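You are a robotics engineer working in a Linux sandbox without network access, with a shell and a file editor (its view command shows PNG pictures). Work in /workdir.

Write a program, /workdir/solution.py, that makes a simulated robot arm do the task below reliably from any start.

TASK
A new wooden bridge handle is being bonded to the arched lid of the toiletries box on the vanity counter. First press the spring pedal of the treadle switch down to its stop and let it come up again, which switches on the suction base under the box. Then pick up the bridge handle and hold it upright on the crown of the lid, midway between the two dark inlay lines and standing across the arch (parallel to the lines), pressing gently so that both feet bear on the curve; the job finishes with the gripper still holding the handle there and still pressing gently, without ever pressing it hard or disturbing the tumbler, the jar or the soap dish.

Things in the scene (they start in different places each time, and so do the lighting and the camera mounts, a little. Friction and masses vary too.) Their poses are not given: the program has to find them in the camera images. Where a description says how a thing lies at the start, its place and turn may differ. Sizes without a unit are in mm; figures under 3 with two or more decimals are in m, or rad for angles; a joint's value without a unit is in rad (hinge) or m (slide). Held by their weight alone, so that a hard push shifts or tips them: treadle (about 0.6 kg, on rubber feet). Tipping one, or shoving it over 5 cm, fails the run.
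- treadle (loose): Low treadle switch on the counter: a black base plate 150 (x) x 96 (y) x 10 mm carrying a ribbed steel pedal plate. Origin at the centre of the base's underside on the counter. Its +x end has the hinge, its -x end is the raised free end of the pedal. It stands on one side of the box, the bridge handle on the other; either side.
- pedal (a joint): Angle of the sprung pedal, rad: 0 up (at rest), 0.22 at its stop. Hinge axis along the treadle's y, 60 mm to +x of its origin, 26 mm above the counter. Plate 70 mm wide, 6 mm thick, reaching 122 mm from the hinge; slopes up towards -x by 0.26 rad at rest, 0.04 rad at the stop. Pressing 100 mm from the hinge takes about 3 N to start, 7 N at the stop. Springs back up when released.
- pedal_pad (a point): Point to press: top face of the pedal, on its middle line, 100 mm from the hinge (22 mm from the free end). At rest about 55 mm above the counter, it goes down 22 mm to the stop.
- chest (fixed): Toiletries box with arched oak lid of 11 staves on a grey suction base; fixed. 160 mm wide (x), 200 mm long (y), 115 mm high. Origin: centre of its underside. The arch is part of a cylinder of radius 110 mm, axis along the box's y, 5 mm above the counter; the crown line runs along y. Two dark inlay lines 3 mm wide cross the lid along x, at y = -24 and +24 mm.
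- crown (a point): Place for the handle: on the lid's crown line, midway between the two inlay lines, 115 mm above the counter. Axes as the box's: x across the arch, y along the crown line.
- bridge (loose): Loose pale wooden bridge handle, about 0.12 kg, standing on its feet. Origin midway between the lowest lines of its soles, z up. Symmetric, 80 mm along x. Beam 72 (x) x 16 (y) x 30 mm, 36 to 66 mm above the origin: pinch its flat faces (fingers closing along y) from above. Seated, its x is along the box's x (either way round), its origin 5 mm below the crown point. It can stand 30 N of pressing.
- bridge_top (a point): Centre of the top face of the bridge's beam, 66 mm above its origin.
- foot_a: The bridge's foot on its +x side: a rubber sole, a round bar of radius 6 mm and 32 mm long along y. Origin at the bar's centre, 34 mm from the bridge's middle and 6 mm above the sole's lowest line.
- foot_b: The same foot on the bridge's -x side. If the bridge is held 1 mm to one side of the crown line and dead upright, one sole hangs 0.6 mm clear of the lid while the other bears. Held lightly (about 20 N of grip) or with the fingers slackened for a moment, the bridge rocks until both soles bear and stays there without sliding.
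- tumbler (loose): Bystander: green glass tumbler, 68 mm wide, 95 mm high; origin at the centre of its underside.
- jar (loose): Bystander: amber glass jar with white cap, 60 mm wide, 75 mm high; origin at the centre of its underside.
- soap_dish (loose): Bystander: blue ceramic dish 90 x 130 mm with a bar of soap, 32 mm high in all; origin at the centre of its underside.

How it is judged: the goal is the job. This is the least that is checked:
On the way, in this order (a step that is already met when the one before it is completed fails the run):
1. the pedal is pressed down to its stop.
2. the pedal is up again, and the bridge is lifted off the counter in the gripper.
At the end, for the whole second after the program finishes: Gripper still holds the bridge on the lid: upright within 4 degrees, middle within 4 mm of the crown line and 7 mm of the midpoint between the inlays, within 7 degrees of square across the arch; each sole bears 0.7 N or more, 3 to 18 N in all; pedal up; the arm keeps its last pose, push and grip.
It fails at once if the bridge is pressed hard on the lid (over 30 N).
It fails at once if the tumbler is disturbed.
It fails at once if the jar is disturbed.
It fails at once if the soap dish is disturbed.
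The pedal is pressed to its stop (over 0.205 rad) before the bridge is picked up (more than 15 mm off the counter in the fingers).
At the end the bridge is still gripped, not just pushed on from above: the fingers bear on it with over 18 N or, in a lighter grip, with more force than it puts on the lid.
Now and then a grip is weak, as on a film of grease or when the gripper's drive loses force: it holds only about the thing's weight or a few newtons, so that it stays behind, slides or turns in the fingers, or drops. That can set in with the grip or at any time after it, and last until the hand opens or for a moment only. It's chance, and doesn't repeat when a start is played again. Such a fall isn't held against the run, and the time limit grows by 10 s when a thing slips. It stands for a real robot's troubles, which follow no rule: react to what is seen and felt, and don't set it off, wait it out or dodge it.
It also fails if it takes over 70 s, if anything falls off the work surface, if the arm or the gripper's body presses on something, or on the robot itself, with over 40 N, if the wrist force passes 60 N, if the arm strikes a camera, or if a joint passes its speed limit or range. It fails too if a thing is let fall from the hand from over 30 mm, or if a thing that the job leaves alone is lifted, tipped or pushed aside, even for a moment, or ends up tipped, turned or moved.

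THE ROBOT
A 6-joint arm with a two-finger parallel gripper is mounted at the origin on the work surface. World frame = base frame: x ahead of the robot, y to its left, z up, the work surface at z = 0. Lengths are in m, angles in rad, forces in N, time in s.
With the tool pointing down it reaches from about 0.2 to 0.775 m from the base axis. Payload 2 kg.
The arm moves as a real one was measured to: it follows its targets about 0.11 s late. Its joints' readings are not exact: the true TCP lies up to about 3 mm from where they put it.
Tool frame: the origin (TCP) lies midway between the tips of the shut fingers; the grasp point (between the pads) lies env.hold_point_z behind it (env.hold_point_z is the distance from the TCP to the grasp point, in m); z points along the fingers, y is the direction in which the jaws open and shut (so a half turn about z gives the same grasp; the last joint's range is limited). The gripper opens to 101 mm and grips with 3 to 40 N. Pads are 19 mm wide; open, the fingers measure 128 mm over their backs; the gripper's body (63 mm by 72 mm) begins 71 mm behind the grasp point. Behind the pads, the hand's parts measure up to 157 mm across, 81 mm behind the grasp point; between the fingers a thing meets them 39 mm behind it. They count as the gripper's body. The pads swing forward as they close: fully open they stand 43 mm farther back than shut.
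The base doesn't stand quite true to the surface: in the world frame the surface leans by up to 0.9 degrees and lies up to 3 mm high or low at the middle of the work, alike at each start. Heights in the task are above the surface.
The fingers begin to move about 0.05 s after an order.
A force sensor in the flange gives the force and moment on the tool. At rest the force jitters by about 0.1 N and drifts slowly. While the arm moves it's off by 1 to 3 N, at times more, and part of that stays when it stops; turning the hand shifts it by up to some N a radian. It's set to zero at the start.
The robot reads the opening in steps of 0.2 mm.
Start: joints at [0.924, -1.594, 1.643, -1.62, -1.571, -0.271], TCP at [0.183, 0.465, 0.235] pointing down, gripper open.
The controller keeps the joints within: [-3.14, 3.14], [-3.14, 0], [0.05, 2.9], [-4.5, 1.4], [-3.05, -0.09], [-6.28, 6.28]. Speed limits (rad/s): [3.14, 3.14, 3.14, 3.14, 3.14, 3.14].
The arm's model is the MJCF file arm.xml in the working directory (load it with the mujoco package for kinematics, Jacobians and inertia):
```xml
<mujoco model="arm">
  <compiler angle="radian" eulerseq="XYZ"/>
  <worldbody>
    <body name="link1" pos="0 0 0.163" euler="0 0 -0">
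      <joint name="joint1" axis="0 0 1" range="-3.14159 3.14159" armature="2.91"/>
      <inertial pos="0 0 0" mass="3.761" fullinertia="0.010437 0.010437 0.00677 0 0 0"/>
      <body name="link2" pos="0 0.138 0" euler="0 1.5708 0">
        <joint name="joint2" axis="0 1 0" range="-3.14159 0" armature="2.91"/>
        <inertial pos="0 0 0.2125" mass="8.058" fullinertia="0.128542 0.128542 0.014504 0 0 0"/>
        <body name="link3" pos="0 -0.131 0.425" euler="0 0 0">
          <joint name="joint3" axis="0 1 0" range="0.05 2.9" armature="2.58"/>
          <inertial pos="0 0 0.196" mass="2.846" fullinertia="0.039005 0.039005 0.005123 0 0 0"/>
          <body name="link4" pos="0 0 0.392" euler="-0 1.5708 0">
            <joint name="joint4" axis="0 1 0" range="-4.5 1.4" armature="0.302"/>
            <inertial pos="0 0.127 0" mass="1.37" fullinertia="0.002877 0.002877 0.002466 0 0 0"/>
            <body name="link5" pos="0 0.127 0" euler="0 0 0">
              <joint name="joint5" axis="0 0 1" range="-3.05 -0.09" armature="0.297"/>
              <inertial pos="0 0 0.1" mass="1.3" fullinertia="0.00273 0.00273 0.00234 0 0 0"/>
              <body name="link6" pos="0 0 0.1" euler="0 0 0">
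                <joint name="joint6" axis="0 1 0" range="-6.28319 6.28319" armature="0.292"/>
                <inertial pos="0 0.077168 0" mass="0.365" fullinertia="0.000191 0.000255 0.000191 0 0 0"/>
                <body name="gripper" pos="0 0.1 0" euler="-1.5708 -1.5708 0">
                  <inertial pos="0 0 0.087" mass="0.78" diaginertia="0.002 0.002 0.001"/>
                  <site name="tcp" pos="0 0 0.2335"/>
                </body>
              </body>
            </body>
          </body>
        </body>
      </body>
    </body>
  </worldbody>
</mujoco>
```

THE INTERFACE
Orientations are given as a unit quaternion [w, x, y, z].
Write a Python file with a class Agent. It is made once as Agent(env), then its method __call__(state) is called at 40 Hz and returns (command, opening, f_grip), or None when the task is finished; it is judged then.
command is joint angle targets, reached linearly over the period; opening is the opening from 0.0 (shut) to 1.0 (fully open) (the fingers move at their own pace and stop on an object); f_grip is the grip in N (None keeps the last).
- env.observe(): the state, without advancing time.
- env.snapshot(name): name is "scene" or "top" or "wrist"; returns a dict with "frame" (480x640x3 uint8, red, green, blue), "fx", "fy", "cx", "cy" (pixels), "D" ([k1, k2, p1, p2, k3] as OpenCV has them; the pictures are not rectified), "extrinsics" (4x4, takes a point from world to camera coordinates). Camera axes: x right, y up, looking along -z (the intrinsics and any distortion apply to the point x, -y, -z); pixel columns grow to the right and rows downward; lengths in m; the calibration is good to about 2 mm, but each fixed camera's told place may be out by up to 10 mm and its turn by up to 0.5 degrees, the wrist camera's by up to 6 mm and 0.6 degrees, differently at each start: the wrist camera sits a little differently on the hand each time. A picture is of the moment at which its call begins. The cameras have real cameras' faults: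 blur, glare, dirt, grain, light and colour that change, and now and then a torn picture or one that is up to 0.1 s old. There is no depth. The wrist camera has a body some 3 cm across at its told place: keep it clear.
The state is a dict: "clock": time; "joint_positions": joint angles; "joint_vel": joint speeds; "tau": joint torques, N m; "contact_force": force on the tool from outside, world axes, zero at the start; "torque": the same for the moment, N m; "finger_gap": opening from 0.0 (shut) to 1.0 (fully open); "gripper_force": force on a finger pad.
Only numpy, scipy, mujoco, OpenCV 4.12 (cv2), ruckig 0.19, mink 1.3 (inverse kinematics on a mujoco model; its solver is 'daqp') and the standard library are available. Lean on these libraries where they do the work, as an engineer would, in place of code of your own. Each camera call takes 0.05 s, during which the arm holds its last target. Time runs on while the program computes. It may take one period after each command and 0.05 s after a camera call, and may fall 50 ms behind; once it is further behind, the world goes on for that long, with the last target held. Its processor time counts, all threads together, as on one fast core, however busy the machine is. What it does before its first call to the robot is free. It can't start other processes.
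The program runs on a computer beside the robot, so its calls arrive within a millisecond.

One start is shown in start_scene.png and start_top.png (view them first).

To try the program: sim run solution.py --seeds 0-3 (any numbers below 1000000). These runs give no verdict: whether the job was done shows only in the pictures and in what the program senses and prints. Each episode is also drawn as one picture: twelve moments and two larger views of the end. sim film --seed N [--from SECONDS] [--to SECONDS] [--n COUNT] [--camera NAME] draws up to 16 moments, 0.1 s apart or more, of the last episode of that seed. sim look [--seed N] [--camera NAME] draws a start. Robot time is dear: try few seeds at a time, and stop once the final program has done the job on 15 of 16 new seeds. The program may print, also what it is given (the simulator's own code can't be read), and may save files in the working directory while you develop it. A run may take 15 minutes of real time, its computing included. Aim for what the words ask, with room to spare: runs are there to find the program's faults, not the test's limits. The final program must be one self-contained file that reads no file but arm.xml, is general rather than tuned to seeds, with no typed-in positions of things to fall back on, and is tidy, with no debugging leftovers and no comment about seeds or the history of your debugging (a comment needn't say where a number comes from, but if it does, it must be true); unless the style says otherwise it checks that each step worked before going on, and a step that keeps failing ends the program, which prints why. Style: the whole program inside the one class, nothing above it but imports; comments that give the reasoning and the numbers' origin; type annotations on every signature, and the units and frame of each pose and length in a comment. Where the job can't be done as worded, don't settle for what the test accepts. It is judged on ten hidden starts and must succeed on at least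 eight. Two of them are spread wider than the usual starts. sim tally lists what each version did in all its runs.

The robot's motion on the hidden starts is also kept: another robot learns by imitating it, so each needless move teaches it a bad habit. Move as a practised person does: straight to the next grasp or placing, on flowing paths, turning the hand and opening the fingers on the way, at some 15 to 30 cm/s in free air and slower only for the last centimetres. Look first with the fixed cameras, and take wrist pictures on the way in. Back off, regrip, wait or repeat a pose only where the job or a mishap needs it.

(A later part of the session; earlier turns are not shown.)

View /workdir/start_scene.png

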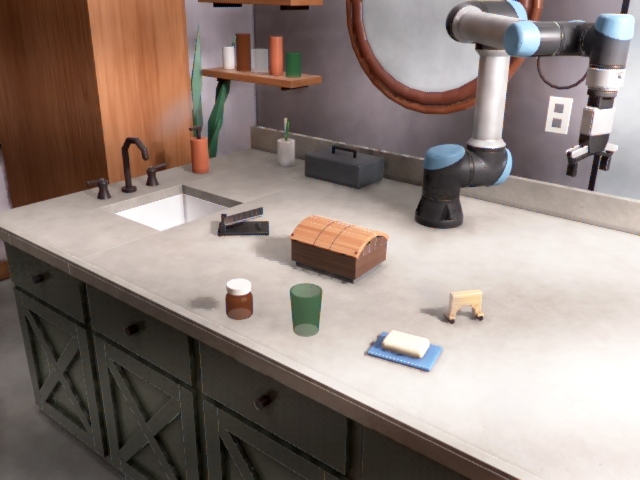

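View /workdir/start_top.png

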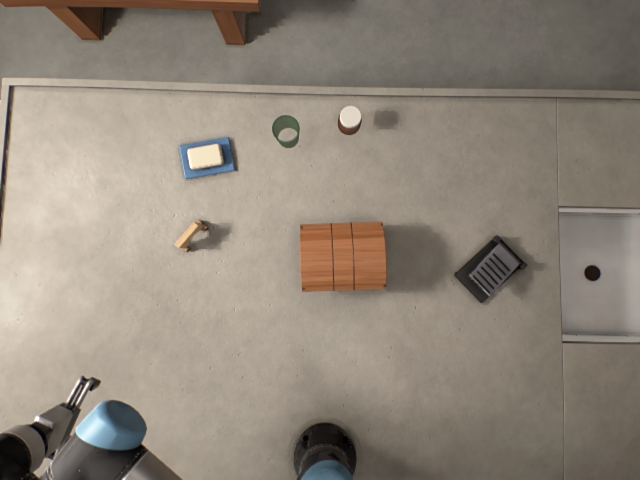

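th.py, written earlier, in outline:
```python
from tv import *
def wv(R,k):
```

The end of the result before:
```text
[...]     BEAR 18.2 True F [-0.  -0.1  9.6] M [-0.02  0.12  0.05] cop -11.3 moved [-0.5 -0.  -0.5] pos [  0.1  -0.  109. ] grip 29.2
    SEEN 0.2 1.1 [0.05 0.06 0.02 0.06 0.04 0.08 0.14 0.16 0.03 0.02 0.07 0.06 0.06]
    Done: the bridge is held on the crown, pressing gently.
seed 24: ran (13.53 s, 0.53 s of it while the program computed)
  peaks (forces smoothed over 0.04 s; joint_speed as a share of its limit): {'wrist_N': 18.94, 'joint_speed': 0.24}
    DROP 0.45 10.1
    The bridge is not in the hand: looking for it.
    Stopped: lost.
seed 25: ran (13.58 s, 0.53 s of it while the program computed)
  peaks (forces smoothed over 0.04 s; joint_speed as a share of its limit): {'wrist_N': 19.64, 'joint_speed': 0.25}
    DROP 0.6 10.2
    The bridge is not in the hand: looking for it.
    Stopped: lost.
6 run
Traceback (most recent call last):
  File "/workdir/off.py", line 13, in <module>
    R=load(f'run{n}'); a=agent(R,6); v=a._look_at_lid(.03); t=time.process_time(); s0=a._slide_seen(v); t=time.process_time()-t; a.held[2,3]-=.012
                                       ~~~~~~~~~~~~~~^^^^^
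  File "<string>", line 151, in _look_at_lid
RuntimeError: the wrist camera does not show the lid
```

```bash
cd /workdir; sim film --seed 20 --from 12.4 --to 13.13 --n 8 --camera wrist; python - <<'E'
from th import *
ims=[]
for n in(21,24,25):
    ims+=[np.clip(s['frame']*(140/np.median(s['frame'])),0,255).astype('u1') for k,s,st in load(f'run{n}')['shots'][-3:]]
sheet(ims,3)
E
cp $(ls -t pics/film* | head -1) pics/f.png
```

View /workdir/pics/f.png

View /workdir/pics/w.png

```text
picture: /workdir/pics/part_0_20.png
```

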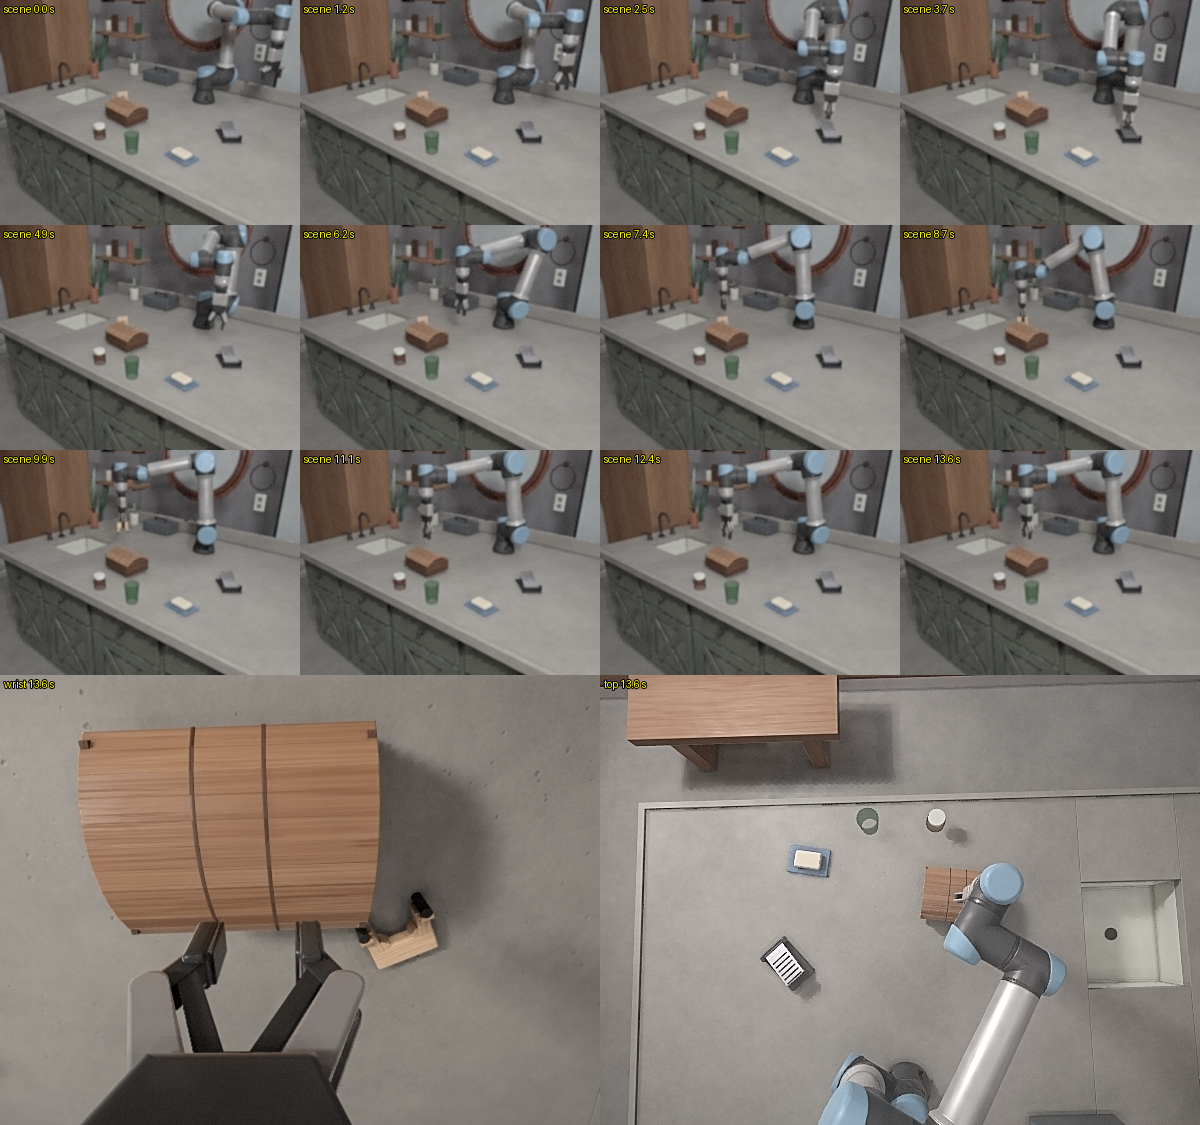

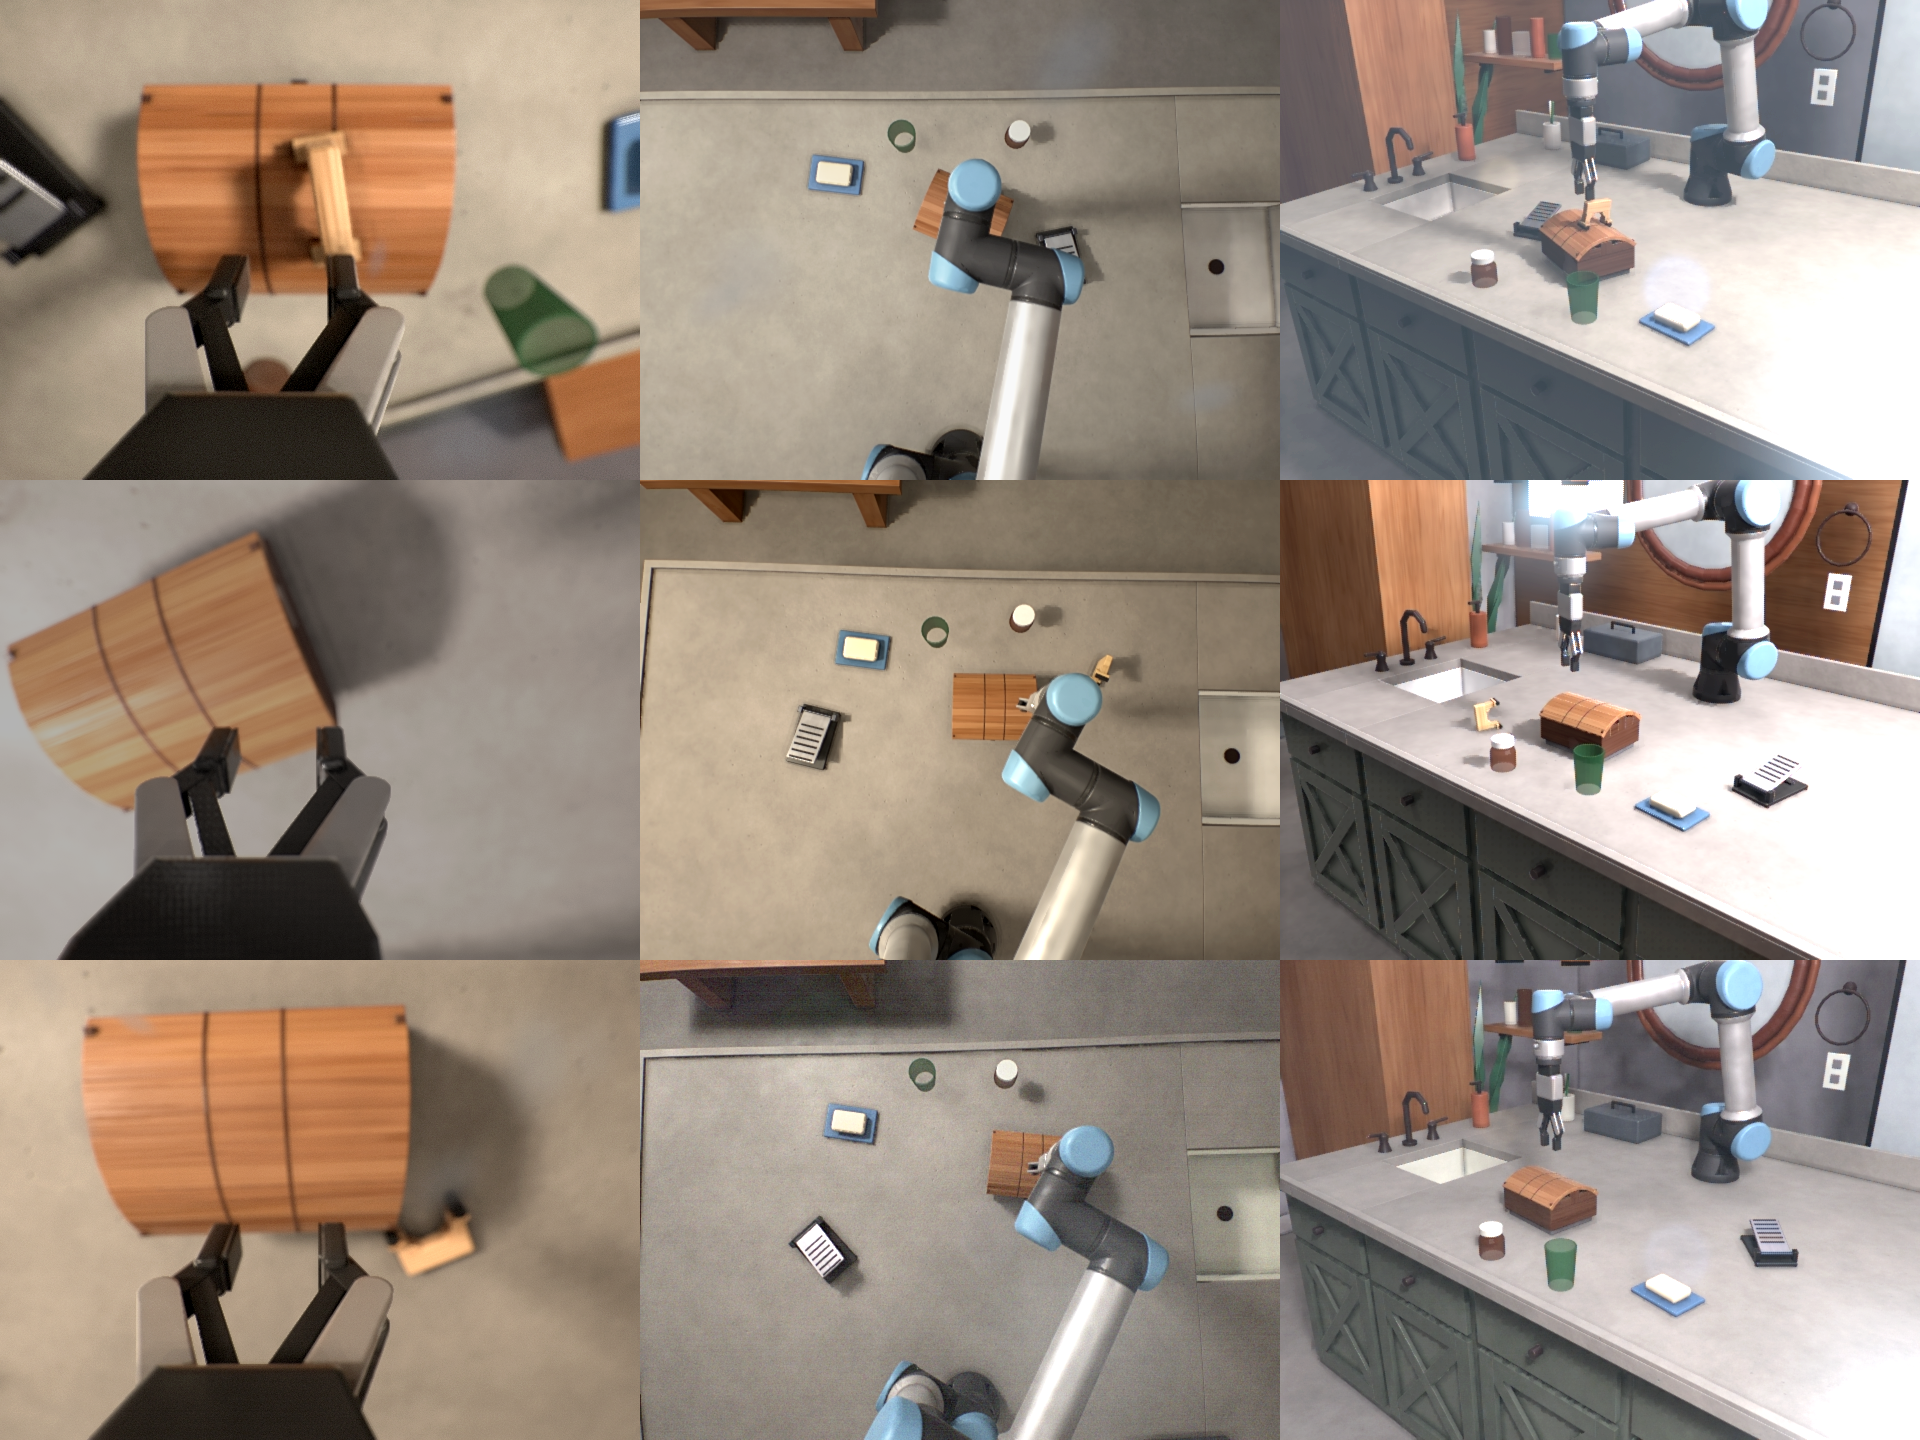

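View /workdir/pics/part_0_20.png

```bash
cd /workdir; python - <<'E'
from th import *
ims=[]
for n,k in[(n,7) for n in(0,1,2,4,5,6,9,10,11,12,13)]+[(21,-3)]:
    R=load(f'run{n}'); v=wv(R,k); px=A._project(v,A._apply(R['chest'],A._block(range(-20,21,5),[-70,-60,-50,50,60,70],[114]))).astype(int)
    oak=np.median(v.image[px[:,1],px[:,0]],0); w=np.array([-1,1,0])/oak
    ims.append(np.clip(80+300*(v.image@w),0,255).astype('u1')[70:410,150:450,None].repeat(3,2))
sheet(ims,6)
E
```

View /workdir/pics/w.png

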